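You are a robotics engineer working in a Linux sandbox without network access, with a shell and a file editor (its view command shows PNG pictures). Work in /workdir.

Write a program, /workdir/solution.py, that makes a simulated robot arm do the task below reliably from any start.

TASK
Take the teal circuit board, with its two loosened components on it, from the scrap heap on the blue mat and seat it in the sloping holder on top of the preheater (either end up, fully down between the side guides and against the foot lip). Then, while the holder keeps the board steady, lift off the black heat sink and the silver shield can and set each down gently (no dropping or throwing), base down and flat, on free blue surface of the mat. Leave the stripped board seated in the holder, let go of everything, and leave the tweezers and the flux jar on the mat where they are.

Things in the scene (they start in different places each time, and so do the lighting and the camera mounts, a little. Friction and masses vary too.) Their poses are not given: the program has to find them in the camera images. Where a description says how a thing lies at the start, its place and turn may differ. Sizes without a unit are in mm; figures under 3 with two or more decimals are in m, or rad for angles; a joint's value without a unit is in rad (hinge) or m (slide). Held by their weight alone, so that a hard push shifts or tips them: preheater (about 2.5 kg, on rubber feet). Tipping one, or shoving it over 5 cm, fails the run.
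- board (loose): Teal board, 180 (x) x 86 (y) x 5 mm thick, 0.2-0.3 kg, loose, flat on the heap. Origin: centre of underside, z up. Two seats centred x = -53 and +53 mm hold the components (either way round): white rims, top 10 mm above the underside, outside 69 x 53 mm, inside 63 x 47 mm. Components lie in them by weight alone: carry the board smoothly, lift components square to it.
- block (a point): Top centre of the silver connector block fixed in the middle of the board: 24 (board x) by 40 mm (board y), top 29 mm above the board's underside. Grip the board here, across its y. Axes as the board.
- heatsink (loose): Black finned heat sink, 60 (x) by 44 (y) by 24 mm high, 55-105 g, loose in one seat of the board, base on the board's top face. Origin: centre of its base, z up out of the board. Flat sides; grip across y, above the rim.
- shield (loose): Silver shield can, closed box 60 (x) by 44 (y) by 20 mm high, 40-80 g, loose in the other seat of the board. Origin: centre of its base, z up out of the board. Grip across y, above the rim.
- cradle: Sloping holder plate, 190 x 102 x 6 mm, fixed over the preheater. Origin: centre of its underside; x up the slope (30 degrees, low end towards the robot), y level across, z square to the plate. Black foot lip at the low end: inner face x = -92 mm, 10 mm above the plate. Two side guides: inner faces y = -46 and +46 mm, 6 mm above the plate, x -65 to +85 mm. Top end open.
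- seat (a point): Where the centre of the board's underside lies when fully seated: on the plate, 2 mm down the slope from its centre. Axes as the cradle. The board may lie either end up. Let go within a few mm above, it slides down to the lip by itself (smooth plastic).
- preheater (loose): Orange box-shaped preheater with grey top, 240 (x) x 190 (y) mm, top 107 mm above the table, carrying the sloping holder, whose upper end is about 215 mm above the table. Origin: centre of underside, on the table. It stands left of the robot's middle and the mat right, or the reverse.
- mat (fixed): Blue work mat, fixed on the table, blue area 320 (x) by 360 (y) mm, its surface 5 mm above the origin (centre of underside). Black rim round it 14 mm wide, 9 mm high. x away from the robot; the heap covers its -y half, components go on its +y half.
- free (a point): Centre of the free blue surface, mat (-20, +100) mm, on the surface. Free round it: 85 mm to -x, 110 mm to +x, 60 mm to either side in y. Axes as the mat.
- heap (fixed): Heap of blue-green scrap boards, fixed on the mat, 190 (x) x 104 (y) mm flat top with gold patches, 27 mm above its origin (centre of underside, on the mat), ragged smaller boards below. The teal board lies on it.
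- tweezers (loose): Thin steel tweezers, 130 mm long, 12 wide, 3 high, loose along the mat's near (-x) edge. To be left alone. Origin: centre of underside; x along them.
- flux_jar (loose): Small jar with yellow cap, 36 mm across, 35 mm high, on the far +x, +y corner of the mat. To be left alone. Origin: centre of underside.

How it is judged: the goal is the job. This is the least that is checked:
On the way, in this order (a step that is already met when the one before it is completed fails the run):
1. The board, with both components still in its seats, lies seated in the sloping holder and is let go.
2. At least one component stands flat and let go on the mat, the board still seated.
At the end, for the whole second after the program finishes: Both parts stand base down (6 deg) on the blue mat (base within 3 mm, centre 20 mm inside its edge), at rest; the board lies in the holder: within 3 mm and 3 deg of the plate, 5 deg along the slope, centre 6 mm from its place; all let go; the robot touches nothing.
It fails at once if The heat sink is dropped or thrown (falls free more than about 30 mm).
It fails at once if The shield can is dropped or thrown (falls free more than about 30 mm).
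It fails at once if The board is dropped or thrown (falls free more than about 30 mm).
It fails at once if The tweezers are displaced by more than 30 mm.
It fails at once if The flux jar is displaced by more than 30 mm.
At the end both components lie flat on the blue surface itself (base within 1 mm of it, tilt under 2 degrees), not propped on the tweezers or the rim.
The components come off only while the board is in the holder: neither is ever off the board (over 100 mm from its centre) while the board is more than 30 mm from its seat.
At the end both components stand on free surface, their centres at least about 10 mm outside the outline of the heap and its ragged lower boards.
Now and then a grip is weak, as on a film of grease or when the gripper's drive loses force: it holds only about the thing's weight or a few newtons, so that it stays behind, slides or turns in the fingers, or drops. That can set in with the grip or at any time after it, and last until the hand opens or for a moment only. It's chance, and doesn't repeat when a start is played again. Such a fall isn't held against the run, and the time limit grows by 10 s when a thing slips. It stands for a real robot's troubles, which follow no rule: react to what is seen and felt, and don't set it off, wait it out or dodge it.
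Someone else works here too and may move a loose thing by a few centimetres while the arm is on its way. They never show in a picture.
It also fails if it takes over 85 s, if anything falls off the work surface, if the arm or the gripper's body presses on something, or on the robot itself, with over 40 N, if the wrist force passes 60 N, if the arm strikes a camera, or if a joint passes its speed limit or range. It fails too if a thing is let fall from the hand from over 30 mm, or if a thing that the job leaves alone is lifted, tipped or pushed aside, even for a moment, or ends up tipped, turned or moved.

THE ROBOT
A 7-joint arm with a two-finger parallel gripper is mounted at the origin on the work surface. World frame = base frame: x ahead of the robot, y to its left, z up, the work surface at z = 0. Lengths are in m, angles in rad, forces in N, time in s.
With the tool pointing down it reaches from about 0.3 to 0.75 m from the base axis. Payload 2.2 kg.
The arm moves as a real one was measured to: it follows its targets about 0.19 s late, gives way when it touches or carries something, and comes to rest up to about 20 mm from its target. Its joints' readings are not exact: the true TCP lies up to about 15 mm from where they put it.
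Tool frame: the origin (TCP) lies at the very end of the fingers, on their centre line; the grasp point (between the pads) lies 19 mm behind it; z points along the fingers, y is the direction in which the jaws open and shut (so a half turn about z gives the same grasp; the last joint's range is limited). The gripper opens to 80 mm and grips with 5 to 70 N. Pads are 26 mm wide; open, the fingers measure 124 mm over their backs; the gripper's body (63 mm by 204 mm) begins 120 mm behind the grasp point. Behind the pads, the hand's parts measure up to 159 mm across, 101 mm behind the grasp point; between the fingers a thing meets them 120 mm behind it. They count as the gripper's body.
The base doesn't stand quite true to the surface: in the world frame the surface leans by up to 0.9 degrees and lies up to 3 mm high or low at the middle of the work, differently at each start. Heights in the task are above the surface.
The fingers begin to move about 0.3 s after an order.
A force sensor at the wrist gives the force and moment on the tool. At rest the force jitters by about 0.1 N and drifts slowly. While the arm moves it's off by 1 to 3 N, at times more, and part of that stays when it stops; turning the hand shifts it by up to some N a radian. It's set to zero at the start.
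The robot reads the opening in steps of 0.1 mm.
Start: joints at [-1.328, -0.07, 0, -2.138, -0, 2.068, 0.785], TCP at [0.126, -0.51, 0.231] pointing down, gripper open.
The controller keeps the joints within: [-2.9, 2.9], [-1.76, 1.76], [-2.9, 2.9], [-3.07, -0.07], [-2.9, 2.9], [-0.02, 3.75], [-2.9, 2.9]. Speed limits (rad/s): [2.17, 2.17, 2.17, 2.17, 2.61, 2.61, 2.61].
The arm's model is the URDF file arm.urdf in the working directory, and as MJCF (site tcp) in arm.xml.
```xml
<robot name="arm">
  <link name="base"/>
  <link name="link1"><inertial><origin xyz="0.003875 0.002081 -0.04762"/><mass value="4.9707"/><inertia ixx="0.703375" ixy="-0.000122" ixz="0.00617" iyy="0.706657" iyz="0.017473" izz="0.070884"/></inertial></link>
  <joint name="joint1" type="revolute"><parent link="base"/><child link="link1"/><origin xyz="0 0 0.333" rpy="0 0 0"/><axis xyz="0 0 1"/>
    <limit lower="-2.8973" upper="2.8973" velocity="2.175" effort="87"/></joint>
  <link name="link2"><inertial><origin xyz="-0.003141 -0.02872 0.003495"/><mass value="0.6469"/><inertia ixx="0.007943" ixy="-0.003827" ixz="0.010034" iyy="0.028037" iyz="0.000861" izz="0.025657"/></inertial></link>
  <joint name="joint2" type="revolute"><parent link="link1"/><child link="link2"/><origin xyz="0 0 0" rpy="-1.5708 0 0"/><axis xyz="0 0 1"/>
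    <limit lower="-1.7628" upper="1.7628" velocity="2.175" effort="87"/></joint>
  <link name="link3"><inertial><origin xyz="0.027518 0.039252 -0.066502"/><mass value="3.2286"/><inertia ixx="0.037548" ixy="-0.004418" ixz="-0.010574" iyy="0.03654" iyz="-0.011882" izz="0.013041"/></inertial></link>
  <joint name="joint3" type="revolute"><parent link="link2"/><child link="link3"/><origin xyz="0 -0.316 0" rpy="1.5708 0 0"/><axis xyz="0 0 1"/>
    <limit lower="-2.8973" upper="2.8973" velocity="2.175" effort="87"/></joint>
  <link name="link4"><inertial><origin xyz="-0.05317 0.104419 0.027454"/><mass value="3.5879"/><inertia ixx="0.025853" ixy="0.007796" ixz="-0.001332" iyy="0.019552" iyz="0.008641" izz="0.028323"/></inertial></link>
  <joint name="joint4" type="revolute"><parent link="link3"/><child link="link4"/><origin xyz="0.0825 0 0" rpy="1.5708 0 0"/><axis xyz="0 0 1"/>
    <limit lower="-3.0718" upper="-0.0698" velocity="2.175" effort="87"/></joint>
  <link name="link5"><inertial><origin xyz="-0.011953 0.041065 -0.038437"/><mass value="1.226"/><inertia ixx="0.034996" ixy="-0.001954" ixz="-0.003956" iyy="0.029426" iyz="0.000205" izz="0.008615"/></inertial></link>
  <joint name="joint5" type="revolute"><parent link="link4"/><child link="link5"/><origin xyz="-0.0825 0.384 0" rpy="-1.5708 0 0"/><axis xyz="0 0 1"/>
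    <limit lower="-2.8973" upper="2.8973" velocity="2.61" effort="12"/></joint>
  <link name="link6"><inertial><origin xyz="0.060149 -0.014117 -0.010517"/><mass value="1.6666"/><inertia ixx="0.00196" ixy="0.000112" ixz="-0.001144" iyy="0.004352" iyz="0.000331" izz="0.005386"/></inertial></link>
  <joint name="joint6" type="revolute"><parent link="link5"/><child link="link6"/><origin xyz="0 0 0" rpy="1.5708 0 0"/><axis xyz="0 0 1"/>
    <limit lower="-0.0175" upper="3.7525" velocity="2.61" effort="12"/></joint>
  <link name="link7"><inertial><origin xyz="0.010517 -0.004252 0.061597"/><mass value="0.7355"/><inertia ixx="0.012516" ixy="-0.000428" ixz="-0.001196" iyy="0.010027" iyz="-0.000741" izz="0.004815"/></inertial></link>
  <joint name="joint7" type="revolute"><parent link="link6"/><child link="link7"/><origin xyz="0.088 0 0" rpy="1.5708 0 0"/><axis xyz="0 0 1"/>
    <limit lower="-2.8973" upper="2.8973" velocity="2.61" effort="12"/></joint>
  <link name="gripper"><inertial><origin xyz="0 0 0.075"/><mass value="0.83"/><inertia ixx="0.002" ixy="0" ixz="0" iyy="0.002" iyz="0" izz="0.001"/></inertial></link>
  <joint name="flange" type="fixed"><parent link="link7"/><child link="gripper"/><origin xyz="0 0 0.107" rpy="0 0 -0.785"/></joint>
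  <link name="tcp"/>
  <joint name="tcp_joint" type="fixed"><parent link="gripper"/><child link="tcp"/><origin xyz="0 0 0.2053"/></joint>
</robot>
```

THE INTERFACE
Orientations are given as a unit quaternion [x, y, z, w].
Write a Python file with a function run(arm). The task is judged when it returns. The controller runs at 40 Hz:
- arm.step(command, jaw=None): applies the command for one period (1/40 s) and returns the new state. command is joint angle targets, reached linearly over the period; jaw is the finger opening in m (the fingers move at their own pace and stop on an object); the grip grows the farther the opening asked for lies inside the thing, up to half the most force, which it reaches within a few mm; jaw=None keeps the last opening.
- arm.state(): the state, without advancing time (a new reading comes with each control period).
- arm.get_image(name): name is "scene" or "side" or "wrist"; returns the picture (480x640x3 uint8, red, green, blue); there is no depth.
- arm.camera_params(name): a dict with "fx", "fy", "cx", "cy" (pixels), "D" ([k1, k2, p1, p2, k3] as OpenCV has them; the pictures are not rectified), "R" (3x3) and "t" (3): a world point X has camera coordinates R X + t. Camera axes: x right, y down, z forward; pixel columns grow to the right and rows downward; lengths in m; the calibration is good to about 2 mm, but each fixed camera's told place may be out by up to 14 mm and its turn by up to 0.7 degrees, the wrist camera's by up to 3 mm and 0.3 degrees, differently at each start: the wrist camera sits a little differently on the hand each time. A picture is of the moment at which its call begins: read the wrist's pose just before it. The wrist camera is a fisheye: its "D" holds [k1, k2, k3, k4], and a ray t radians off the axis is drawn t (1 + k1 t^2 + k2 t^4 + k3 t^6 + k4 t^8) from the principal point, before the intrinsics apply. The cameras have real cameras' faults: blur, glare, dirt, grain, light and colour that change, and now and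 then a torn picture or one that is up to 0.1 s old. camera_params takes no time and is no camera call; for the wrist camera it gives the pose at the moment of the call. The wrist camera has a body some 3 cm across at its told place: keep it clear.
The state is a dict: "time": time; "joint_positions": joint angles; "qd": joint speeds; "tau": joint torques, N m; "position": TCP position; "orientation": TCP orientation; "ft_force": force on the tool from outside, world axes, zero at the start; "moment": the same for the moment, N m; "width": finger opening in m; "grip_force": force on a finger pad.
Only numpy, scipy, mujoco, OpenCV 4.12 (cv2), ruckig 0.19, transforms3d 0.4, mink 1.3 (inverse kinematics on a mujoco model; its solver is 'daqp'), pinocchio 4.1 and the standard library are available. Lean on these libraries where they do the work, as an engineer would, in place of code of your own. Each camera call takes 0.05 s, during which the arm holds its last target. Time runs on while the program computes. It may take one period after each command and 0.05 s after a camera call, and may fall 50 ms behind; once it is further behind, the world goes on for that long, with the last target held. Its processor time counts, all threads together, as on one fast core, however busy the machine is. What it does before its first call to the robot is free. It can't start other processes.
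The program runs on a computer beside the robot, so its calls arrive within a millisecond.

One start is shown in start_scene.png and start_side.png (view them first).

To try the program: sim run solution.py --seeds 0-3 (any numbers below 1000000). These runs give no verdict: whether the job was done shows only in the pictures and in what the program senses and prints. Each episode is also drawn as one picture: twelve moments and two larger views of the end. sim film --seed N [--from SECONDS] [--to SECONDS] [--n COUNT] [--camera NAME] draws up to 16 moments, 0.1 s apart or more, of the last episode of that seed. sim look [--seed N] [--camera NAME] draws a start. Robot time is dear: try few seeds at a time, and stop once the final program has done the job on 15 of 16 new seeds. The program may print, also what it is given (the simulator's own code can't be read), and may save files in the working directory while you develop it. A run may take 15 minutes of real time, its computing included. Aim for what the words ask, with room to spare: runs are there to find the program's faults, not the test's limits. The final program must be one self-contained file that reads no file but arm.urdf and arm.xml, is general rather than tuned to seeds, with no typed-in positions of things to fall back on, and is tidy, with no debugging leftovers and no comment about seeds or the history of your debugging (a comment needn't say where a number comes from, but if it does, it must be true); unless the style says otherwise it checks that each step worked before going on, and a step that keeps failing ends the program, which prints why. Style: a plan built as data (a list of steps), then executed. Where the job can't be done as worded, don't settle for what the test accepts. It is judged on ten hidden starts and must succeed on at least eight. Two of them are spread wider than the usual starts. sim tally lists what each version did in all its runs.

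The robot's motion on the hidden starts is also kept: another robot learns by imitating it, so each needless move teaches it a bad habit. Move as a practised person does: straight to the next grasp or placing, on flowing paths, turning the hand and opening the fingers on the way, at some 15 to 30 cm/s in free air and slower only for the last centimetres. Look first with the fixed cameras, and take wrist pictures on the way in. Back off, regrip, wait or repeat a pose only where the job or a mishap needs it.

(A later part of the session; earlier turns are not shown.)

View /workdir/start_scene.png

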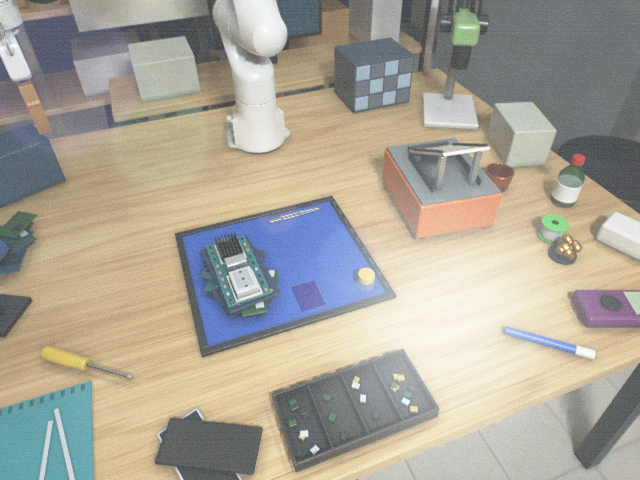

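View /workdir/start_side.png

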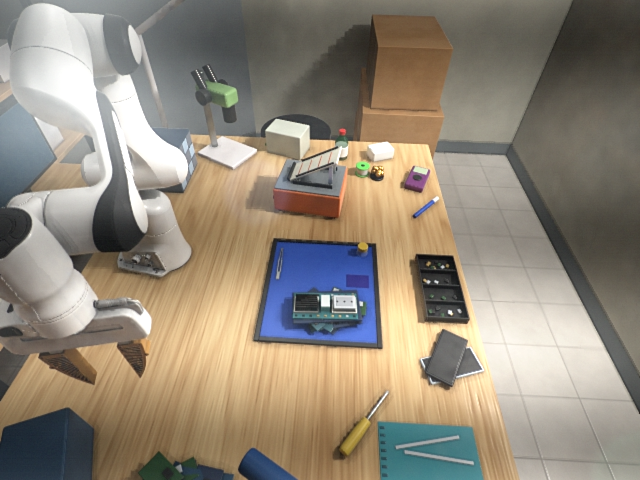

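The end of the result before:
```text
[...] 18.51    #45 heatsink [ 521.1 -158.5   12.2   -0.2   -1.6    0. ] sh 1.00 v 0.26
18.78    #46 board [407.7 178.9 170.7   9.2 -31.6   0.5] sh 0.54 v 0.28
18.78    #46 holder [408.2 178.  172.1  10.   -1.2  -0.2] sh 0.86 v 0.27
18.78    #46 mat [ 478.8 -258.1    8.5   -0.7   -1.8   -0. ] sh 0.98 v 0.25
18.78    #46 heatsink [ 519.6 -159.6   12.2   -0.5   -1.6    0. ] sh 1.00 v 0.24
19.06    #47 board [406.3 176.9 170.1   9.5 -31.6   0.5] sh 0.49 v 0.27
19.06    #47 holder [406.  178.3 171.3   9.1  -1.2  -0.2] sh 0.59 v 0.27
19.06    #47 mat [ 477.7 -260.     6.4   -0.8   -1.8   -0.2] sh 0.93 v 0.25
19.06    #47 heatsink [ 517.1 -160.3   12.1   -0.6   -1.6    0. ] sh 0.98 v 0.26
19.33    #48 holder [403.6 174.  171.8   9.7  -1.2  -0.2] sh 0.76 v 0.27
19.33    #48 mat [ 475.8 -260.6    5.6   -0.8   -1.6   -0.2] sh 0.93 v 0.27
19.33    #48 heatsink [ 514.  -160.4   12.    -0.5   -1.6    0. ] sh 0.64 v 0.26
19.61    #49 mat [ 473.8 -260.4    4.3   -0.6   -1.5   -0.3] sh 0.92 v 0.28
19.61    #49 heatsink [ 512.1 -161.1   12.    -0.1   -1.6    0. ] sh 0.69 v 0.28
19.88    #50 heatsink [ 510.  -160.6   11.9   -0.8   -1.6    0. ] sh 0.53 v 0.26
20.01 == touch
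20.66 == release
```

```bash
cd /workdir && export OMP_NUM_THREADS=1; python dev/log.py 2 0 | grep -v '== \(until\|line\|hold\)' | head -64; python dev/log.py 2 4 10.5 13.5 | grep -v '#\|=='; python dev/log.py 2 4 15 17 | grep -v '#'; sim film --seed 2 --from 3.5 --to 24.5 --n 16 --camera wrist
```

View /workdir/pics/film_57_2.png

```text
0.91 == travel
1.98    #2 board [ 518.1 -249.4   34.4    3.1   -0.1   -0. ] sh 0.60 v 0.24
2.26    #3 board [ 519.9 -250.4   35.6    3.2   -0.1   -0. ] sh 0.52 v 0.22
2.53    #4 board [ 521.9 -251.    36.4    3.3   -0.1   -0. ] sh 0.59 v 0.18
2.81    #5 board [ 524.  -251.6   36.4    3.1   -0.2    0. ] sh 0.64 v 0.20
3.08    #6 board [ 526.2 -253.3   37.6    2.8   -0.3    0. ] sh 0.54 v 0.28
3.36    #7 board [ 525.8 -253.7   35.5    2.6   -0.2    0. ] sh 0.66 v 0.18
3.63    #8 board [ 526.2 -253.6   36.     2.6   -0.3    0. ] sh 0.75 v 0.14
4.41    #9 board* [  9.4  -1.1 -13.8   0.1 -24.1   0.1] sh 0.72 v 0.01
4.68 == travel
4.68    #10 board* [  9.4  -1.1 -13.8   0.  -24.1   0.1] sh 0.76 v 0.01
4.96    #11 board* [  9.1  -1.  -13.9  -0.1 -24.1   0.1] sh 0.69 v 0.11
5.23    #12 board* [  9.3  -1.1 -13.8   0.  -24.1   0.1] sh 0.74 v 0.21
5.51    #13 board* [  9.4  -1.1 -13.8  -0.1 -24.1   0.1] sh 0.83 v 0.22
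5.78    #14 board* [  9.4  -1.1 -13.8  -0.1 -24.1   0.1] sh 0.87 v 0.22
6.06    #15 board* [  9.2  -1.3 -13.9   0.1 -24.1   0.1] sh 0.73 v 0.22
6.33    #16 board* [  9.3  -1.1 -13.8  -0.2 -24.1   0.2] sh 0.76 v 0.22
6.61    #17 holder [439.2 246.8 168.5  -8.8  -0.5   0.4] sh 0.71 v 0.22
6.61    #17 board* [  9.3  -1.2 -13.8  -0.1 -24.1   0.1] sh 0.76 v 0.22
6.88    #18 holder [440.5 253.8 170.3  -9.4  -0.9   0.7] sh 0.64 v 0.21
6.88    #18 board* [  9.3  -1.2 -13.8  -0.2 -24.1   0.2] sh 0.75 v 0.24
7.16    #19 holder [442.3 247.3 170.5  -9.2  -0.6   0.6] sh 0.73 v 0.21
7.16    #19 board* [  9.4  -1.4 -13.8   0.1 -24.1   0. ] sh 0.85 v 0.19
7.43    #20 holder [443.7 249.6 171.2  -9.4  -0.6   0.6] sh 0.56 v 0.20
7.43    #20 board* [  9.3  -1.2 -13.8  -0.1 -24.1   0.1] sh 0.91 v 0.22
7.71    #21 holder [444.8 250.5 172.8  -8.7  -0.6   0.6] sh 0.87 v 0.16
7.71    #21 board* [  9.2  -1.2 -13.9  -0.1 -24.1   0.1] sh 0.88 v 0.16
7.98    #22 holder [445.5 249.7 173.   -9.3  -0.6   0.6] sh 0.84 v 0.11
7.98    #22 board* [  9.1  -1.  -13.9   0.  -24.1   0.1] sh 0.90 v 0.10
8.08 == touch
8.26    #23 holder [445.  249.4 173.7  -9.   -0.5   0.6] sh 0.97 v 0.03
8.53    #24 holder [461.7 240.5 173.7  -9.2  -0.5   0.6] sh 0.75 v 0.02
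8.56 == recover
8.83 == travel
8.91    #25 holder [461.8 240.5 173.6  -9.1  -0.5   0.6] sh 0.77 v 0.05
8.91    #25 board* [  9.1  -1.1 -13.9   0.  -24.1   0.1] sh 0.77 v 0.09
9.18    #26 holder [461.6 240.  173.4  -9.1  -0.5   0.6] sh 0.92 v 0.08
9.18    #26 board* [  9.2  -1.1 -13.9  -0.  -24.1   0.1] sh 0.89 v 0.08
9.46    #27 holder [461.9 240.3 173.3  -9.2  -0.5   0.7] sh 0.85 v 0.07
9.46    #27 board* [  9.2  -1.  -13.9  -0.  -24.1   0.1] sh 0.87 v 0.07
9.66 == touch
9.73    #28 holder [461.5 240.2 174.   -9.   -0.5   0.7] sh 0.98 v 0.06
10.01    #29 holder [461.5 240.2 173.9  -9.2  -0.5   0.6] sh 0.97 v 0.01
10.28    #30 holder [461.4 240.1 173.9  -9.2  -0.5   0.6] sh 0.83 v 0.03
10.56    #31 holder [461.3 240.1 173.7  -9.2  -0.5   0.6] sh 0.67 v 0.03
10.58 == release
11.11    #32 board [460.6 240.4 173.2  -9.3 -30.7   0.5] sh 0.70 v 0.00
11.11    #32 holder [461.  240.1 173.5  -9.1  -0.5   0.7] sh 0.71 v 0.00
11.38    #33 board [461.  240.5 173.   -9.5 -30.9   0.6] sh 0.84 v 0.03
11.66    #34 board [461.2 239.8 172.7  -9.5 -30.9   0.6] sh 0.69 v 0.12
12.48    #35 board [460.8 239.  173.1  -9.2 -30.9   0.4] sh 0.65 v 0.00
12.76 == travel
12.76    #36 board [461.1 239.2 173.   -9.4 -31.    0.5] sh 0.69 v 0.02
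13.28    #37 mat [ 531.4 -161.3    5.1   -3.8   -0.7    0.3] sh 0.98 v 0.22
13.56    #38 mat [ 529.6 -162.7    4.4   -3.7   -1.1    0.3] sh 0.98 v 0.30
13.83    #39 mat [ 527.7 -163.9    3.9   -3.7   -1.1    0.3] sh 0.96 v 0.29
14.11    #40 mat [ 526.  -164.9    3.4   -3.7   -1.     0.4] sh 0.99 v 0.26
14.68 == touch
15.36 == release
16.01 == travel
17.66    #42 board [459.  238.6 171.9  -9.7 -31.    0.7] sh 0.46 v 0.27
17.93    #43 board [460.  240.6 173.6  -9.1 -31.1   0.5] sh 0.65 v 0.29
18.21    #44 board [461.1 242.9 172.7  -9.3 -31.1   0.7] sh 0.77 v 0.16
18.48    #45 board [461.  242.8 173.3  -9.3 -30.9   0.6] sh 0.77 v 0.11
10.61 [455.  242.7 187.8  -9.1  -6.4   0.5] v0 lag[ 0.2 -0.3 -3.6] e9 F[-2.2 -0.2  0.1] w37.6 g35 X
10.71 [455.  242.8 187.8  -9.1  -6.5   0.5] v0 lag[ 0.3 -0.4 -3.6] e9 F[-1.3  0.4 -0.9] w37.6 g35 X
10.81 [454.9 242.9 187.8  -9.1  -6.5   0.5] v0 lag[ 0.3 -0.6 -3.6] e9 F[-0.6  0.7 -3.1] w37.6 g35 X
10.91 [455.  242.9 187.8  -9.1  -6.5   0.5] v0 lag[ 0.3 -0.6 -3.6] e9 F[-1.   0.4 -1.6] w38.5 g9 X
11.01 [455.2 242.9 188.1  -9.2  -6.5   0.6] v1 lag[-0.1 -0.  -0.1] e1 F[0.2 0.4 0.2] w46.1 g0 
11.16 [455.3 243.  188.2  -9.2  -6.5   0.6] v0 lag[-0.3 -0.  -0.4] e1 F[-0.   0.6 -0.1] w60.8 g0 
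11.26 [455.3 243.1 188.3  -9.1  -6.5   0.6] v0 lag[-0.1 -0.2 -0.3] e1 F[-0.3  0.6 -0. ] w68.5 g0 
11.41 [459.5 242.2 191.2  -9.2  -6.7   0.6] v5 lag[-0.2 -0.2 -0.2] e4 F[-0.4  0.2  0.2] w70.0 g0 
11.51 [465.6 241.  195.4  -9.2  -6.7   0.6] v8 lag[ 0.1 -0.1  0.2] e7 F[-0.7  0.8 -0.7] w70.0 g0 
11.61 [474.1 239.6 201.8  -9.1  -6.7   0.5] v12 lag[ 0.9 -0.3  0.4] e5 F[-0.5  1.  -0.8] w70.0 g0 
11.76 [487.  237.8 211.2  -9.1  -6.8   0.5] v9 lag[ 0.2 -0.7 -0.5] e3 F[1.  1.5 0.9] w70.0 g0 
11.86 [491.8 236.9 214.1  -9.1  -6.8   0.5] v4 lag[-0.3 -0.7 -0.4] e3 F[0.6 0.2 0.5] w70.0 g0 
11.96 [493.2 236.5 214.7  -9.2  -6.7   0.6] v1 lag[-0.6 -0.5 -0.1] e2 F[0.3 0.7 0.5] w70.0 g0 
12.06 [493.3 236.3 214.7  -9.3  -6.7   0.6] v0 lag[-0.5 -0.3  0.1] e2 F[-0.1  0.5 -0.1] w70.0 g0 
12.16 [493.3 236.3 214.7  -9.3  -6.7   0.6] v0 lag[-0.5 -0.4  0. ] e2 F[-0.1  0.6  0.2] w63.8 g0 
12.26 [493.3 236.3 214.7  -9.3  -6.7   0.6] v0 lag[-0.5 -0.4  0.1] e3 F[0.1 0.4 0.1] w54.2 g0 
12.36 [493.3 236.3 214.7  -9.3  -6.7   0.6] v0 lag[-0.5 -0.4  0. ] e3 F[-0.2  0.9 -0.1] w44.3 g0 X
12.51 [493.3 236.3 214.7  -9.3  -6.7   0.6] v0 lag[0. 0. 0.] e1 F[-0.   0.5 -0.1] w41.5 g35 
12.61 [493.3 236.4 214.7  -9.3  -6.7   0.6] v0 lag[-0.1 -0.   0. ] e1 F[ 0.3  0.3 -0.6] w41.5 g35 
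12.71 [492.9 236.5 215.5  -9.2  -6.8   0.5] v2 lag[-0.5  0.   0.7] e3 F[ 0.6  0.1 -0.7] w41.5 g35 
12.86 [489.4 237.  221.5  -9.2  -6.8   0.4] v7 lag[-1.4  0.2  2. ] e7 F[ 0.5  1.8 -1. ] w41.5 g35 
12.96 [484.8 237.2 228.4  -9.2  -6.6   0.4] v9 lag[-1.1  0.1  2.7] e7 F[-0.1  0.9 -1.2] w41.5 g35 
13.06 [482.3 233.  237.4  -9.2  -6.1   0.5] v12 lag[-0.5  0.3  2. ] e5 F[-0.8  2.  -0.6] w41.5 g35 
13.16 [484.5 220.4 245.8  -9.   -4.9   0.5] v18 lag[-0.4  0.4  0.4] e3 F[ 0.7  2.1 -0.3] w41.5 g35 
13.31 [493.2 187.9 252.3  -8.4  -2.1   0.5] v25 lag[ 0.3 -0.5 -1.6] e4 F[-0.1  3.2 -0.4] w41.5 g35 
13.41 [500.8 163.9 251.9  -8.1  -0.1   0.5] v25 lag[ 0.2 -1.5 -2.4] e8 F[-1.   1.7 -1.3] w41.5 g35 
15.06 [565.8 -65.6  35.6  -4.   23.    0.3] v5 lag[-0.5  0.  -1.7] e7 F[-0.3  0.3 -0.8] w41.5 g35 
15.16 [566.  -65.7  31.2  -4.   23.    0.3] v4 lag[-0.6  0.3 -1.4] e7 F[-0.3  1.  -1.1] w41.5 g35 
15.26 [565.8 -65.4  27.2  -4.   23.1   0.3] v4 lag[-0.5  0.1 -0.6] e7 F[-0.7  1.  -1.4] w41.5 g35 
15.36 == hold
15.36 == release
15.36 == until
15.36 [566.1 -65.3  25.2  -3.9  23.    0.3] v1 lag[-0.4 -0.1 -0.6] e6 F[0.5 0.8 3.7] w41.5 g35 
15.46 [566.1 -65.3  25.2  -3.8  23.    0.3] v0 lag[-0.6 -0.  -2.1] e5 F[0.2 0.9 3.6] w41.5 g35 X
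15.56 [566.1 -65.3  25.2  -3.8  23.    0.3] v0 lag[-0.6 -0.  -2.1] e5 F[0.1 0.8 3.6] w41.5 g35 X
15.66 [566.1 -65.3  25.2  -3.8  23.    0.3] v0 lag[-0.6 -0.  -2.1] e6 F[0.1 0.8 3.6] w41.5 g35 X
15.73 == hold
15.73 == until
15.76 [566.1 -65.3  25.2  -3.8  23.    0.3] v0 lag[0. 0. 0.] e0 F[0.  0.8 0.1] w47.6 g0 
15.91 [566.1 -65.2  25.2  -3.8  23.    0.3] v0 lag[-0.  -0.1 -0. ] e1 F[0.2 1.  0.1] w62.2 g0 
16.01 == travel
16.01 [566.3 -65.1  25.3  -3.8  23.    0.3] v1 lag[-0.  -0.2  0.1] e2 F[-0.3  0.6 -0.2] w68.9 g0 
16.11 [568.1 -65.3  27.8  -3.8  22.9   0.3] v5 lag[-0.3 -0.1  0.9] e4 F[-1.4  0.8 -1.2] w69.9 g0 
16.21 [571.9 -65.8  36.2  -3.8  22.9   0.3] v12 lag[-0.6  0.1  1.8] e5 F[ 0.3  0.4 -2.3] w70.0 g0 
16.31 [576.4 -66.2  52.2  -3.8  22.6   0.2] v19 lag[-0.8  0.5  2.1] e5 F[ 1.3  1.1 -0. ] w70.0 g0 
16.41 [578.6 -64.5  74.4  -3.8  21.6   0.3] v24 lag[-1.1  0.6  1.6] e7 F[ 1.8 -0.5 -1. ] w70.0 g0 
16.51 [577.4 -59.2 100.2  -3.9  20.    0.5] v27 lag[-2.1 -0.5  0.5] e10 F[ 1.1 -1.7  0.3] w70.0 g0 
16.61 [571.9 -51.3 126.3  -4.2  18.3   0.4] v28 lag[-1.6 -0.4 -0.8] e10 F[ 0.5 -0.1 -0.3] w70.0 g0 
16.71 [564.1 -38.8 150.   -4.5  16.4   0.3] v28 lag[-0.8 -1.2 -1.7] e11 F[-1.2 -0.5 -0.6] w70.0 g0 
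16.81 [554.2 -23.3 170.6  -4.9  14.5   0.2] v27 lag[ 0.  -2.2 -1.9] e11 F[-0.2 -0.8  0.8] w70.0 g0 
16.91 [542.7  -6.3 187.8  -5.4  12.7   0.4] v26 lag[ 0.9 -2.4 -1.6] e7 F[ 0.5 -1.4  3.5] w70.0 g0 
picture: /workdir/pics/part_2_2.png
```

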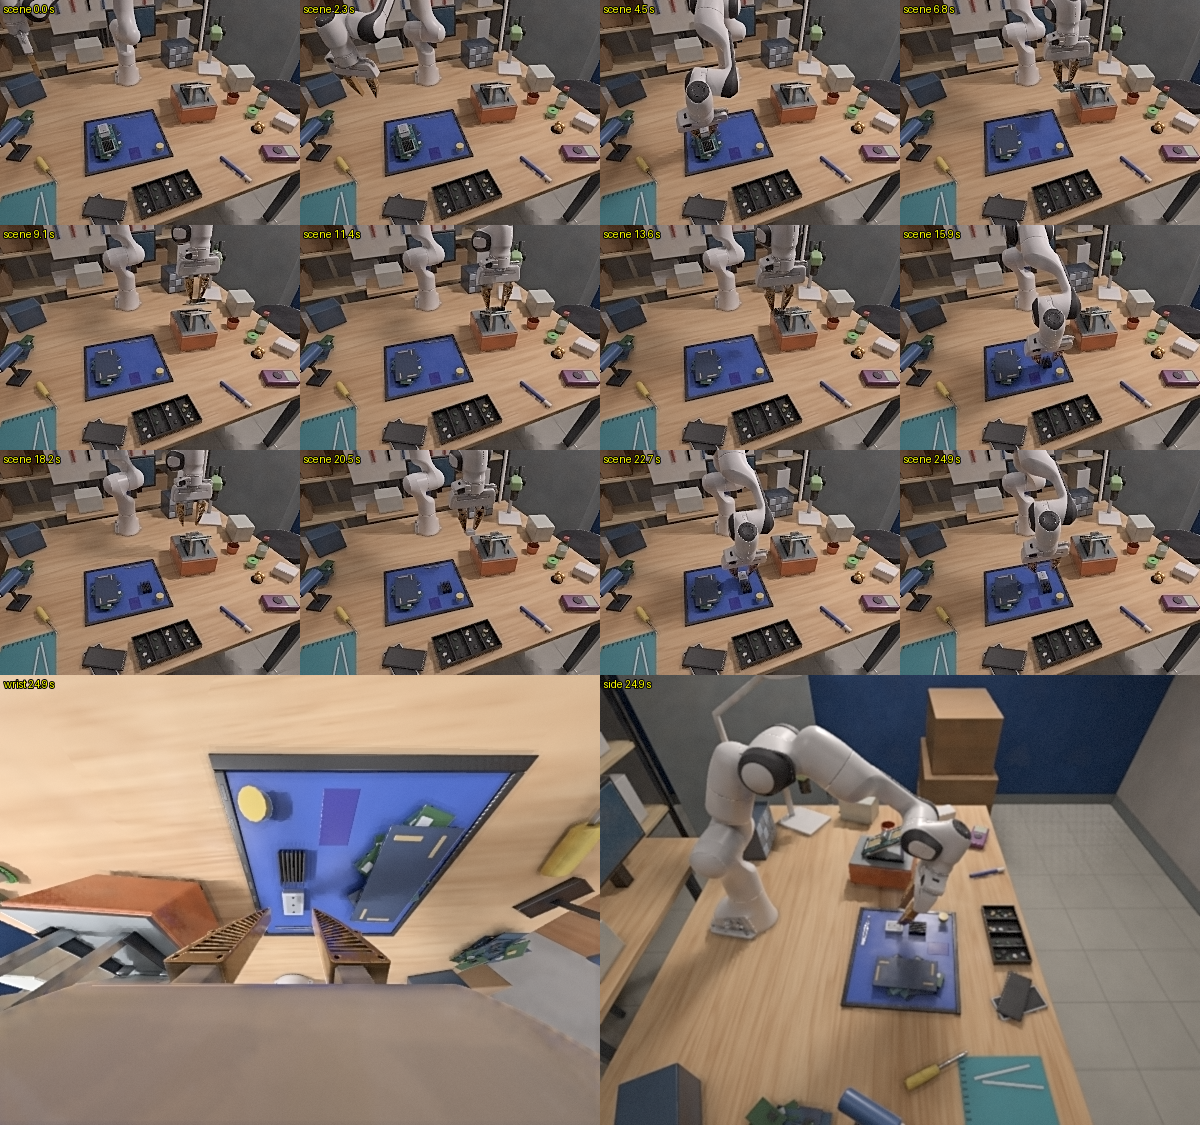

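```bash
cd /workdir && sed -n '/^# -* the job/,$p' solution.py; awk 'length>118' solution.py
```

```text
# ---------------------------------------------------------------- the job
class Mishap(Exception):
    """A step did not work, but may at another try."""

    def __init__(self, reason, back_off=False):
        super().__init__(reason)
        self.back_off = back_off


class DeadEnd(Exception):
    """The job cannot be finished from here."""


def apart(a, b):
    """How far two sightings differ, with less regard to height, which a camera above sees poorly."""
    return np.linalg.norm(numbers(inv(a) @ b) * (1, 1, .4, .1, 0, 0))


class Track:
    """Sightings of one thing. Those made nearby, lately and at low speed count most."""

    def __init__(self, pose):
        self.pose, self.sightings = pose, []
        self.surprise = np.inf      # how far from the estimate the last look found it

    def add(self, pose, doubt, hand, drift=0.04):
        self.sightings = self.sightings[-7:] + [(numbers(pose), doubt, hand.time, hand.travelled)]
        poses, doubts, times, places = map(np.array, zip(*self.sightings))
        weights = (doubts + 1.5 * MM * (hand.time - times) + drift * (hand.travelled - places)) ** -2.
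        middle = np.quantile(poses, 0.5, axis=0, weights=weights, method='inverted_cdf')
        weights /= (1 + np.sum(((poses - middle) * SIZE / (5 * MM)) ** 2, 1)) ** 2
        self.pose = matrix(np.average(poses, 0, weights))

    def recent(self, hand):
        return bool(self.sightings) and hand.time - self.sightings[-1][2] < 1

    def steady(self, hand, within):
        return self.recent(hand) and self.surprise < within * MM


Kind = namedtuple('Kind', 'width tips weight')
KINDS = {'board': Kind(40, 12, 3.8),     # width gripped and fingertips' height over the base, mm; weight, N
         'heatsink': Kind(44, 9, 0.8),
         'shield': Kind(44, 8.5, 0.6)}
OPEN = 70 * MM
PAD = 26        # width of a finger pad, mm
FIRM = 22       # least grip force of a sound grip, N
MATCH, SURE = 0.38, 0.6      # shares of matching edges: for a sighting, and to search no further

BENCH = [shift(x, y) for x in (340, 480, 620, 740) for y in range(-420, 421, 140)]
BENCH_STEPS = grid(x=(60, 20), y=(60, 20), yaw=(30, 15))
HEAP_STEPS = grid(x=(72, 6), y=(42, 6), yaw=(42, 7))
WIDE_STEPS = grid(x=(56, 8), y=(56, 8), yaw=(12, 6))
MEDIUM_STEPS = grid(x=(20, 5), y=(20, 5), yaw=(9, 3))
FINE_STEPS = grid(x=(6, 2), y=(6, 2), yaw=(4, 2))
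FALLEN_STEPS = grid(x=(18, 6), y=(18, 6), yaw=(90, 10))
NEARBY = [twists(x=(6, 6), y=(10, 1), z=(10, 5), yaw=(3, 1)), twists(x=(14, 1), z=(9, 3)),
          twists(x=(3, 1), y=(2, 1), z=(6, 3), yaw=(1, 1))]
NEARBY_LEVEL = [twists(y=(10, 1), yaw=(3, .5)), twists(x=(14, 1), y=(1, 1))]
FARTHER = [twists(y=(44, 1), yaw=(12, 1)), twists(x=(44, 1), y=(2, 1)), twists(x=(3, 1), y=(4, 1), yaw=(2, 1))]
TILTED = [twists(x=(6, 3), y=(6, 2), z=(12, 6), roll=(16, 8), pitch=(10, 5)), *NEARBY]
SLIPPED = [twists(x=(12, 1.5), z=(15, 3), pitch=(24, 3))]

# How far a fit may stray from its first guess: x, y, z in mm, then about x, y, z in degrees.
RESTING = np.array([20, 20, 20, .5, .5, 10]) * UNITS
LEVEL = np.array([20, 20, .2, .1, .1, 10]) * UNITS
COVERED = np.array([1.5, 20, 1.5, .1, .1, 10]) * UNITS
FALLEN = np.array([20, 20, 2, 2, 2, 10]) * UNITS
GRIPPED = np.array([1, 2, .2, .1, .1, 1]) * UNITS
SLIDING = np.array([5, 2, 5, .3, 5, 1]) * UNITS


class Job:
    """The robot's knowledge of the bench, and the steps it can take."""

    def __init__(self):
        self.hand, self.vision = Hand(), Vision()
        self.tracks = {}        # poses in the world, or in the hand for the thing held
        self.riding = {}        # components still on the board: their poses on it
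        self.done = set()       # things that lie where they belong
        self.held = self.lost = None        # the thing in the hand; a thing to be searched for
        self.grip = None        # the held thing's pose in the hand, as gripped or since it last slid
        self.origin = self.seat_of = None       # where it was taken from: in the world, and on the board
        self.firm = 0.          # when the grip last had its full force
        self.slid = False       # the board has slid or turned in the fingers
        self.stood_high = False     # the board has once come down too high in the holder
        self.centring = 0.      # where, in mm across the jaws, the camera sees a gripped thing
        self.looked, self.pending = -np.inf, iter(())       # time of the last picture; work left on it

    def scene(self, hand=None):
        """The world poses of all things, for the hand's present pose or the one given."""
        poses = {name: track.pose for name, track in self.tracks.items()}
        if self.held:
            poses[self.held] = (self.hand.pose if hand is None else hand) @ poses[self.held]
        return self.loaded(poses)

    def loaded(self, poses):
        """Adds the components that ride on the board."""
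        return {**poses, **{name: poses['board'] @ T for name, T in self.riding.items()}}

    def without(self, name):
        gone = {name, *self.riding} if name == 'board' else {name}
        return {other: pose for other, pose in self.scene().items() if other not in gone}

    def where(self, name):
        return self.scene()[name]

    def misfit(self):
        """The board's offset from its seat, in mm and degrees."""
        return numbers(inv(self.where('holder') @ SLOPE) @ self.where('board')) / UNITS

    def belongs(self, name, slack=1):
        """Whether the board lies in its seat, or a component stands on free surface of the mat."""
        if name == 'board':
            return np.all(np.abs(self.misfit()) / slack < (4.5, 4.5, 5, 3, 2.2, 2.2))
        x, y, z, _, pitch, roll = numbers(inv(self.where('mat')) @ self.where(name)) / UNITS
        return -82 < x < 67 and 65 < y < 135 and abs(z - 5) < 9 and np.hypot(pitch, roll) < 6

    # -------- looking; the generators pause between fits, so that the arm is not kept waiting
    def refine(self, picture, poses, name, start, votes, sigma):
        """Votes, then fits; returns the pose and the share of matching edges."""
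        def at(pose):
            return self.loaded({**poses, name: pose})
        guess = self.vision.vote(picture, at(start), name, votes, 56 if votes is FARTHER else 24)
        return self.vision.fit(picture, at(guess), name, guess, sigma)

    def sight(self, picture, name):
        """Updates the track of a resting thing, searching around if it is not where expected."""
        poses, track, speed = self.scene(picture.hand), self.tracks[name], self.hand.speed
        covered = (name == 'holder' and track.sightings
                   and np.linalg.norm((inv(track.pose) @ poses['board'])[:2, 3]) < 0.07)
        # Small or mostly hidden things do not show their height; it is kept as known.
        small = name in KINDS and name != 'board'
        votes, sigma = (NEARBY_LEVEL, LEVEL) if covered or small else (NEARBY, RESTING)
        first = (NEARBY_LEVEL[:1], COVERED) if covered else (votes, sigma)
        pose, share = self.refine(picture, poses, name, track.pose, *first)
        if share < SURE + 0.25 * (name == 'holder'):      # its long edges match even when it is shifted
            yield
            rough, _ = self.vision.scan([picture], poses, name, WIDE_STEPS, 7)
            for start, search in ((rough, votes), (track.pose, FARTHER)):
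                yield
                other, other_share = self.refine(picture, poses, name, start, search, sigma)
                if other_share > share + 0.08:
                    pose, share = other, other_share
        if name == 'mat' and track.recent(self.hand) and np.linalg.norm((pose - track.pose)[:3, 3]) > 7 * MM:
            return      # the mat is fixed, so a sighting that jumps is a false one
        if track.sightings:
            ages = [pose] + [T @ inv(picture.hand) @ pose for T in picture.earlier]
            pose = min(ages, key=lambda T: np.linalg.norm((T - track.pose)[:3, 3]) + 3 * MM * (T is not ages[0]))
        surprise = apart(track.pose, pose)
        moved = surprise > 5 * MM + 0.03 * speed
        if share < MATCH + moved * (0.14 if track.sightings else 0.06):
            track.surprise = np.inf
            return
        if moved:
            if name == 'board' and name in self.done:
                self.tracks['holder'] = Track(pose @ inv(track.pose) @ self.where('holder'))
            track.sightings = []
        track.surprise = surprise
        track.add(pose, 0.015 * np.sum((pose[:3, 3] - picture.eye) ** 2) + 0.03 * speed, self.hand)

    def sight_held(self, picture):
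        """Updates the board's pose in the hand."""
        poses = self.scene(picture.hand)
        pose, share = self.vision.fit(picture, poses, 'board', picture.hand @ self.grip, GRIPPED)
        if share < SURE:
            yield
            other, other_share = self.refine(picture, poses, 'board', poses['board'], SLIPPED, SLIDING)
            _, _, z, _, pitch, _ = np.abs(numbers(inv(pose) @ other) / UNITS)
            if other_share > max(share + 0.15, 0.55):
                pose, share, self.grip = other, other_share, inv(picture.hand) @ other
                self.tracks['board'].sightings = []
                self.slid = self.slid or z > 6 or pitch > 7
        if share > MATCH:
            self.tracks['board'].add(inv(picture.hand) @ pose, 0.3 * MM, self.hand, drift=0)

    def in_view(self, name):
        """Whether the wrist camera is near enough, and far enough above the thing, to place it."""
        x, y, z = (inv(self.where(name)) @ self.hand.pose @ CAMERA)[:3, 3]
        return np.hypot(x, y) < min(1.25 * z, 0.33) and (name != 'mat' or z > 0.32)

    def look(self, names):
        picture = self.hand.picture('wrist')
        self.looked = self.hand.time
        for name in names:
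            yield from self.sight_held(picture) if name == self.held else self.sight(picture, name)
            yield

    def watch(self, *names, check=None):
        """What to do each period on the way: mind the grip, and now and then look at these things."""
        hand = self.hand

        def each():
            if hand.state['grip_force'] > FIRM:
                self.firm = hand.time
            if self.held and hand.state['width'] < (KINDS[self.held].width - 6) * MM:
                self.lost, name = self.held, self.held
                self.change_hands(name, held=False)
                raise Mishap(f'the {name} slipped out of the fingers')
            if self.held and hand.time > self.firm + 0.04 and apart(self.origin, self.where(self.held)) < 2.5 * MM:
                self.unhand()
                raise Mishap('the grip gave way')
            if np.linalg.norm(hand.forces[-1]) > 22:
                raise Mishap('the hand ran into something', back_off=True)
            if next(self.pending, True) and hand.time > self.looked + 0.25:
                seen = list(filter(self.in_view, names))
                if seen:
                    self.pending = self.look(seen)
                    next(self.pending)
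            if check:
                check()
        return each

    def change_hands(self, name, held):
        """Notes that a thing is now held, or no longer."""
        pose = self.where(name)
        self.tracks[name] = Track(inv(self.hand.pose) @ pose if held else pose)
        self.held, self.hand.load = (name, KINDS[name].weight) if held else (None, 0.)
        self.grip, self.slid, self.pending = self.tracks[name].pose, False, iter(())

    def unhand(self):
        """Lets go of a thing that has hardly left its place."""
        hand, name, grasp = self.hand, self.held, self.origin @ inv(self.grip)
        hand.stop()
        hand.jaw, hand.load = OPEN, 0.
        hand.line(lambda: grasp, NEAR)
        self.release()
        self.note(name, self.origin)

    def note(self, name, pose):
        """Notes where a thing lies after a mishap."""
        self.tracks[name] = Track(pose)
        if self.seat_of is not None and apart(pose, self.where('board') @ self.seat_of) < 5 * MM:
            del self.tracks[name]
            self.riding[name] = self.seat_of
        elif self.belongs(name):
            self.done.add(name)

    # -------- moving things
    def travel(self, aim, speed, each):
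        """Swings over whatever lies between the hand and `aim()`."""
        moving = HAND_OUTLINE
        if self.held:
            moving = np.r_[moving, apply(self.tracks[self.held].pose, OUTLINES[self.held])]
        self.hand.follow(arch(matrix(self.hand.lead), aim(), moving, self.without(self.held)), speed, aim, each)

    def lean(self, name):
        """The least turn of the hand about its jaws, in degrees, that keeps a thing's two places in easy reach."""
        if name == 'board':     # with a margin, as the holder may yet be moved
            ends = self.where('board'), self.where('holder') @ SLOPE @ shift(-50)
        else:
            ends = self.where(name), self.where('mat') @ shift(35, 100)
        return max(range(0, 25, 3), key=lambda lean: min(
            0.045, *(reach_to_spare(T @ shift(z=14, pitch=lean)) for T in ends)))

    def release(self):
        """Opens the fingers until they are clear of the held thing."""
        hand, width = self.hand, KINDS[self.held].width * MM
        hand.jaw = OPEN
        hand.until(lambda: hand.state['width'] > width + 0.5 * MM, 0.8)
        self.change_hands(self.held, held=False)
        hand.hold(hand.state['joint_positions'])
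        hand.free = True
        if not hand.until(lambda: hand.state['width'] > width + 8 * MM, 1):
            raise DeadEnd('the fingers do not open')

    def lower(self, place, speed, each):
        """Carries the held thing to rest at `place()`, and lets go once it is felt to stand."""
        hand = self.hand

        def at(z):
            return lambda: place() @ shift(z=z) @ inv(self.tracks[self.held].pose)

        self.travel(at(45), speed, each)
        hand.line(at(10), NEAR, each)
        if not hand.touch(at(-25)(), self.watch()):
            raise Mishap(f'the {self.held} met nothing to stand on', back_off=True)
        self.release()

    def find(self, name):
        """Searches below the hand for a thing that slipped out of it."""
        hand, vision = self.hand, self.vision
        picture = hand.picture('wrist')
        for other in {'mat', 'board', 'holder'} - {name}:
            if self.in_view(other):
                deque(self.sight(picture, other))
        poses, (x, y) = self.without(name), self.where(name)[:2, 3]
        offsets = np.linspace(-0.144, 0.144, 9)
        places = [vision.ground(picture, poses, x + dx, y + dy) for dx in offsets for dy in offsets]
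        rough = [vision.scan([picture], self.loaded({**poses, name: T}), name, FALLEN_STEPS, 5, 14) for T in places]
        starts = [T for T, _ in sorted(rough, key=lambda found: -found[1])[:20]] + [self.origin]
        results = []
        for T in starts:
            T, _ = vision.scan([picture], self.loaded({**poses, name: T}), name, FINE_STEPS, 3)
            T, share = self.refine(picture, poses, name, T, TILTED if name == 'board' else NEARBY_LEVEL, FALLEN)
            _, likeness = vision.scan([picture], self.loaded({**poses, name: T}), name, grid(), 3)
            score = share + likeness - 0.5 * np.hypot(T[0, 3] - x, T[1, 3] - y)
            like_a_component = score > 0.8 and share > MATCH and picture.grey(T @ shift(z=20))
            if score > 1.08 if name == 'board' else like_a_component:
                results.append((score, T))
        if not results:
            return False
        _, pose = max(results, key=lambda result: result[0])
        if name != 'board' and abs(numbers(pose)[3]) > np.pi / 2:
            pose = pose @ shift(yaw=180)
        self.note(name, pose)
        if name == 'board':
            self.count_components(picture)
        return True

    def search(self, name):
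        """Looks for a lost thing from where the hand is, then from higher up with the hand upright."""
        hand = self.hand
        x, y = self.where(name)[:2, 3]
        lookouts = [matrix([max(x - back, 0.3), y, hand.lead[2] + up, hand.lead[3], 0, 0])
                    for back, up in ((0.06, 0.04), (0.15, 0.06))]
        for lookout in (None, *lookouts):
            if lookout is not None:
                self.travel(lambda: lookout, CARRY, None)
            hand.settle()
            if self.find(name):
                return
        raise DeadEnd(f'the {name} is not to be found lying flat')

    def count_components(self, picture):
        """Ends the job if the board looks more like itself with one of its components left out."""
        poses = self.scene()
        _, whole = self.vision.scan([picture], poses, 'board', grid(), 3)
        for name in self.riding:
            if self.vision.scan([picture], self.without(name), 'board', grid(), 3)[1] > whole + 0.03:
                raise DeadEnd(f'the {name} has fallen off the board')

    def recover(self, back_off):
        """After a mishap: stops, gets clear, and finds what was dropped."""
        hand = self.hand
        if not self.held:
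            hand.jaw = OPEN
        rising = hand.lead[2] > hand.pose[2, 3]
        if not (self.lost and rising):      # fingers that have closed above a thing keep going away from it
            hand.stop()
        hand.free, self.pending = True, iter(())
        hand.until(lambda: self.held or hand.state['width'] > OPEN - 12 * MM, 1)
        if back_off or self.lost:
            hand.withdraw(35, 1.5 * NEAR)
        if self.lost:
            self.search(self.lost)
            self.lost = None

    # -------- steps
    def survey(self):
        """Finds the mat, the holder and the board with the fixed cameras."""
        vision, poses = self.vision, {}
        pictures = [self.hand.picture(camera) for camera in ('scene', 'side')]
        for name, height in (('mat', 0), ('holder', SEAT_HEIGHT)):
            rough = [vision.scan(pictures, {**poses, name: place @ shift(z=height)}, name, BENCH_STEPS, 9, 14)
                     for place in BENCH]
            rough.sort(key=lambda found: -found[1])
            poses[name], score = max((vision.scan(pictures, {**poses, name: T}, name, MEDIUM_STEPS, 5)
                                      for T, _ in rough[:3]), key=lambda found: found[1])
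            if score < 0.45:
                raise Mishap(f'the {name} is not to be seen')
        views = []
        for picture in pictures:
            view = dict(poses)
            for name in poses:
                view[name], _ = vision.scan([picture], view, name, MEDIUM_STEPS, 3)
                view[name], _ = vision.fit(picture, view, name, view[name], LEVEL)
            views.append(view)
        options = []
        for side in (1, -1):
            self.riding = {'heatsink': shift(-53 * side, 0, 5), 'shield': shift(53 * side, 0, 5)}
            on_mat = shift(10, -85, 32)
            for steps, blur in ((HEAP_STEPS, 3), (FINE_STEPS, 1)):
                scores = np.mean([vision.correlate(
                    picture, self.loaded({**view, 'board': view['mat'] @ on_mat, 'heap': view['mat'] @ on_mat}),
                    'board', steps, blur, 18) for picture, view in zip(pictures, views)], 0)
                on_mat = on_mat @ steps[scores.argmax()]
            options.append((scores.max(), on_mat, self.riding))
        score, on_mat, self.riding = max(options, key=lambda option: option[0])
        if score < 0.4:
            raise Mishap('the board is not to be seen')
        poses = {name: matrix(np.mean([numbers(view[name]) for view in views], 0)) for name in poses}
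        poses['board'] = poses['heap'] = poses['mat'] @ on_mat
        self.tracks = {name: Track(pose) for name, pose in poses.items()}

    def pick(self, name):
        """Grips a thing and lifts it square to whatever it lies on."""
        hand, kind = self.hand, KINDS[name]
        landmark = 'board' if name in self.riding else name
        track, lean = self.tracks[landmark], self.lean(name)
        dip = PAD / 2 * np.sin(lean * DEG)      # of the pads' lower corners

        def above(height):
            return lambda: self.where(name) @ shift(-dip / 2, -self.centring, kind.tips + dip + height, pitch=lean)

        def offset(pose):
            return np.abs((inv(above(0)()) @ pose)[:3, 3]) / MM

        def arriving():
            hidden = landmark != 'board'       # the fingers cover a component that lies by itself
            return (hidden or track.steady(hand, 4)) and np.all(offset(hand.pose) < (7, 4, 18))

        def stays():
            _, y, z = offset(matrix(hand.lead))
            if y > 8 and z < 22:
                raise Mishap(f'the {name} has been moved', back_off=True)

        def missing():
            self.lost, self.origin, self.seat_of = landmark, track.pose, None
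            return Mishap(f'the {landmark} is not where it was expected')

        around = {other: pose for other, pose in self.without(name).items() if other == 'holder'}
        if clearance(above(0)()[None], HAND_OUTLINE, around)[0] < 1 * MM:
            raise DeadEnd(f'the {name} lies where the hand cannot get at it')
        hand.jaw = OPEN
        if np.any(offset(hand.pose) > (70, 7, 50)):      # else the open fingers can slide straight there
            self.travel(above(45), FAST, self.watch(landmark))
            if not hand.until(lambda: track.recent(hand), 2, above(45), self.watch(landmark)):
                raise missing()
        each = self.watch(landmark, check=stays)
        hand.line(above(0), 1.3 * NEAR, each)
        if not hand.until(arriving, 2, above(0), each):
            raise Mishap(f'the hand did not get to the {name}', back_off=True)

        hand.jaw = (kind.width - 14) * MM
        hand.until(lambda: hand.state['width'] < (kind.width + 8) * MM, 1.5, above(0), self.watch())
        hand.free = False
        firm = hand.until(lambda: hand.state['grip_force'] > FIRM, 0.5)
        if name == landmark and hand.state['width'] < (kind.width - 10) * MM:
            raise missing()
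        if not firm or abs(hand.state['width'] / MM - kind.width + 1) > 3.5:
            raise Mishap(f'the fingers got no firm grip on the {name}')
        hand.hold(hand.state['joint_positions'])
        hand.free, self.origin = True, self.where(name)
        self.change_hands(name, held=True)
        self.seat_of = self.riding.pop(name, None)
        hand.follow([hand.lead + np.r_[30 * MM * self.origin[:3, 2], 0, 0, 0]], NEAR, each=self.watch('board'))

    def seat(self, name):
        """Lays the held board between the holder's guides and lets go."""
        hand, holder = self.hand, self.tracks['holder']

        def at(x, z):
            return lambda: holder.pose @ SLOPE @ shift(x, 0, z) @ inv(self.tracks[name].pose)

        def insecure():
            here = hand.pose[:3, 3]
            way_back, way_on = (np.linalg.norm(T[:3, 3] - here) for T in (self.origin, holder.pose))
            return (self.slid or hand.time > self.firm + 0.3) and way_back < way_on

        def stays():
            x, y = self.misfit()[:2]
            if abs(y) > 4 or not -3 < x < 15:
                raise Mishap('the holder has been moved', back_off=True)

        def lined_up():
            x, y, z, yaw, pitch, roll = self.misfit()
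            return (holder.steady(hand, 3) and z < 24 and 2 < x < 11
                    and abs(y) + 1.4 * abs(yaw) < 1.8 and max(abs(pitch), abs(roll)) < 2)

        each = self.watch('holder', name)
        self.travel(at(-15, 45), CARRY, lambda: each() or insecure())
        if insecure():
            self.lower(lambda: self.origin, CARRY, self.watch(name))
            raise Mishap('the grip on the board was weak, so it was put back')
        if not hand.until(lambda: holder.recent(hand), 1.5, at(-15, 45), each):
            raise Mishap('the holder is not where it was expected', back_off=True)
        hand.line(at(7, 14), NEAR, each)
        if not hand.until(lined_up, 1.5, at(7, 14), each):
            raise Mishap('the board did not line up with the holder', back_off=True)
        if not hand.touch(at(-2, -20)(), self.watch('holder', check=stays)):
            raise Mishap('the board did not meet the holder', back_off=True)
        if self.misfit()[2] > 4.5 and not self.stood_high:
            self.stood_high = True
            raise Mishap('the board came down on a guide or the lip', back_off=True)
        self.centring = self.tracks[name].pose[1, 3] / MM
        self.release()
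        # On the slope, the components slide to the low ends of their seats.
        self.riding = {part: shift(-1.3) @ T for part, T in self.riding.items()}
        board = self.tracks[name]
        if not hand.until(lambda: board.recent(hand) and self.belongs(name), 1.2, each=self.watch(name, 'holder')):
            raise Mishap('the board does not lie in its seat')
        self.done.add(name)

    def set_down(self, name):
        """Stands the held component on free surface of the mat and lets go."""
        standing = self.done - {'board'}

        def place():
            x = 35
            for other in standing:
                taken = (inv(self.where('mat')) @ self.where(other))[0, 3] / MM
                x = np.clip(taken - 80 if taken > -7 else taken + 80, -75, 60)
            return self.where('mat') @ shift(x, 100, 5)

        left_behind = () if self.riding else ('board', 'holder')
        self.lower(place, FAST, self.watch(*left_behind, 'mat', *standing))
        self.origin, self.seat_of = self.where(name), None
        _, likeness = self.vision.scan([self.hand.picture('wrist')], self.scene(), name, FINE_STEPS, 3)
        self.hand.withdraw(35, 2 * NEAR, self.watch())
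        if likeness < 0.35 or not self.belongs(name):
            self.lost = name
            raise Mishap(f'the {name} does not stand where it was set down')
        self.done.add(name)

    def finish(self):
        """Gets clear of the mat, and checks that the board was still seated when last seen."""
        self.hand.withdraw(25, 2 * NEAR)
        self.hand.settle()
        if not self.belongs('board', slack=2):      # it was last seen from afar, in passing
            raise DeadEnd('the board no longer lies in its seat')


# ---------------------------------------------------------------- the plan
# A step that handles a thing is skipped once that thing lies where it belongs.
Step = namedtuple('Step', 'action things needs_grip', defaults=((), False))
PLAN = [Step(Job.survey),
        Step(Job.pick, ['board']),
        Step(Job.seat, ['board'], needs_grip=True),
        Step(Job.pick, ['heatsink']),
        Step(Job.set_down, ['heatsink'], needs_grip=True),
        Step(Job.pick, ['shield']),
        Step(Job.set_down, ['shield'], needs_grip=True),
        Step(Job.finish)]
TRIES = 4


def run(arm):
    job = Job()
    job.hand.connect(arm)
    index, failures = 0, [0] * len(PLAN)
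    try:
        while index < len(PLAN):
            step = PLAN[index]
            try:
                if job.done.isdisjoint(step.things):
                    step.action(job, *step.things)
                index += 1
            except Mishap as mishap:
                print(f'{job.hand.time:.1f} s: {mishap}')
                failures[index] += 1
                if failures[index] == TRIES:
                    raise DeadEnd(f'step {step.action.__name__} failed {TRIES} times; last, {mishap}')
                job.recover(mishap.back_off)
                if step.needs_grip and not job.held:
                    index -= 1
                elif job.held and not step.needs_grip:
                    index += 1
    except DeadEnd as reason:
        print(f'Stopped: {reason}')
    else:
        print('Done: the board is seated and both components stand on the mat.')
```

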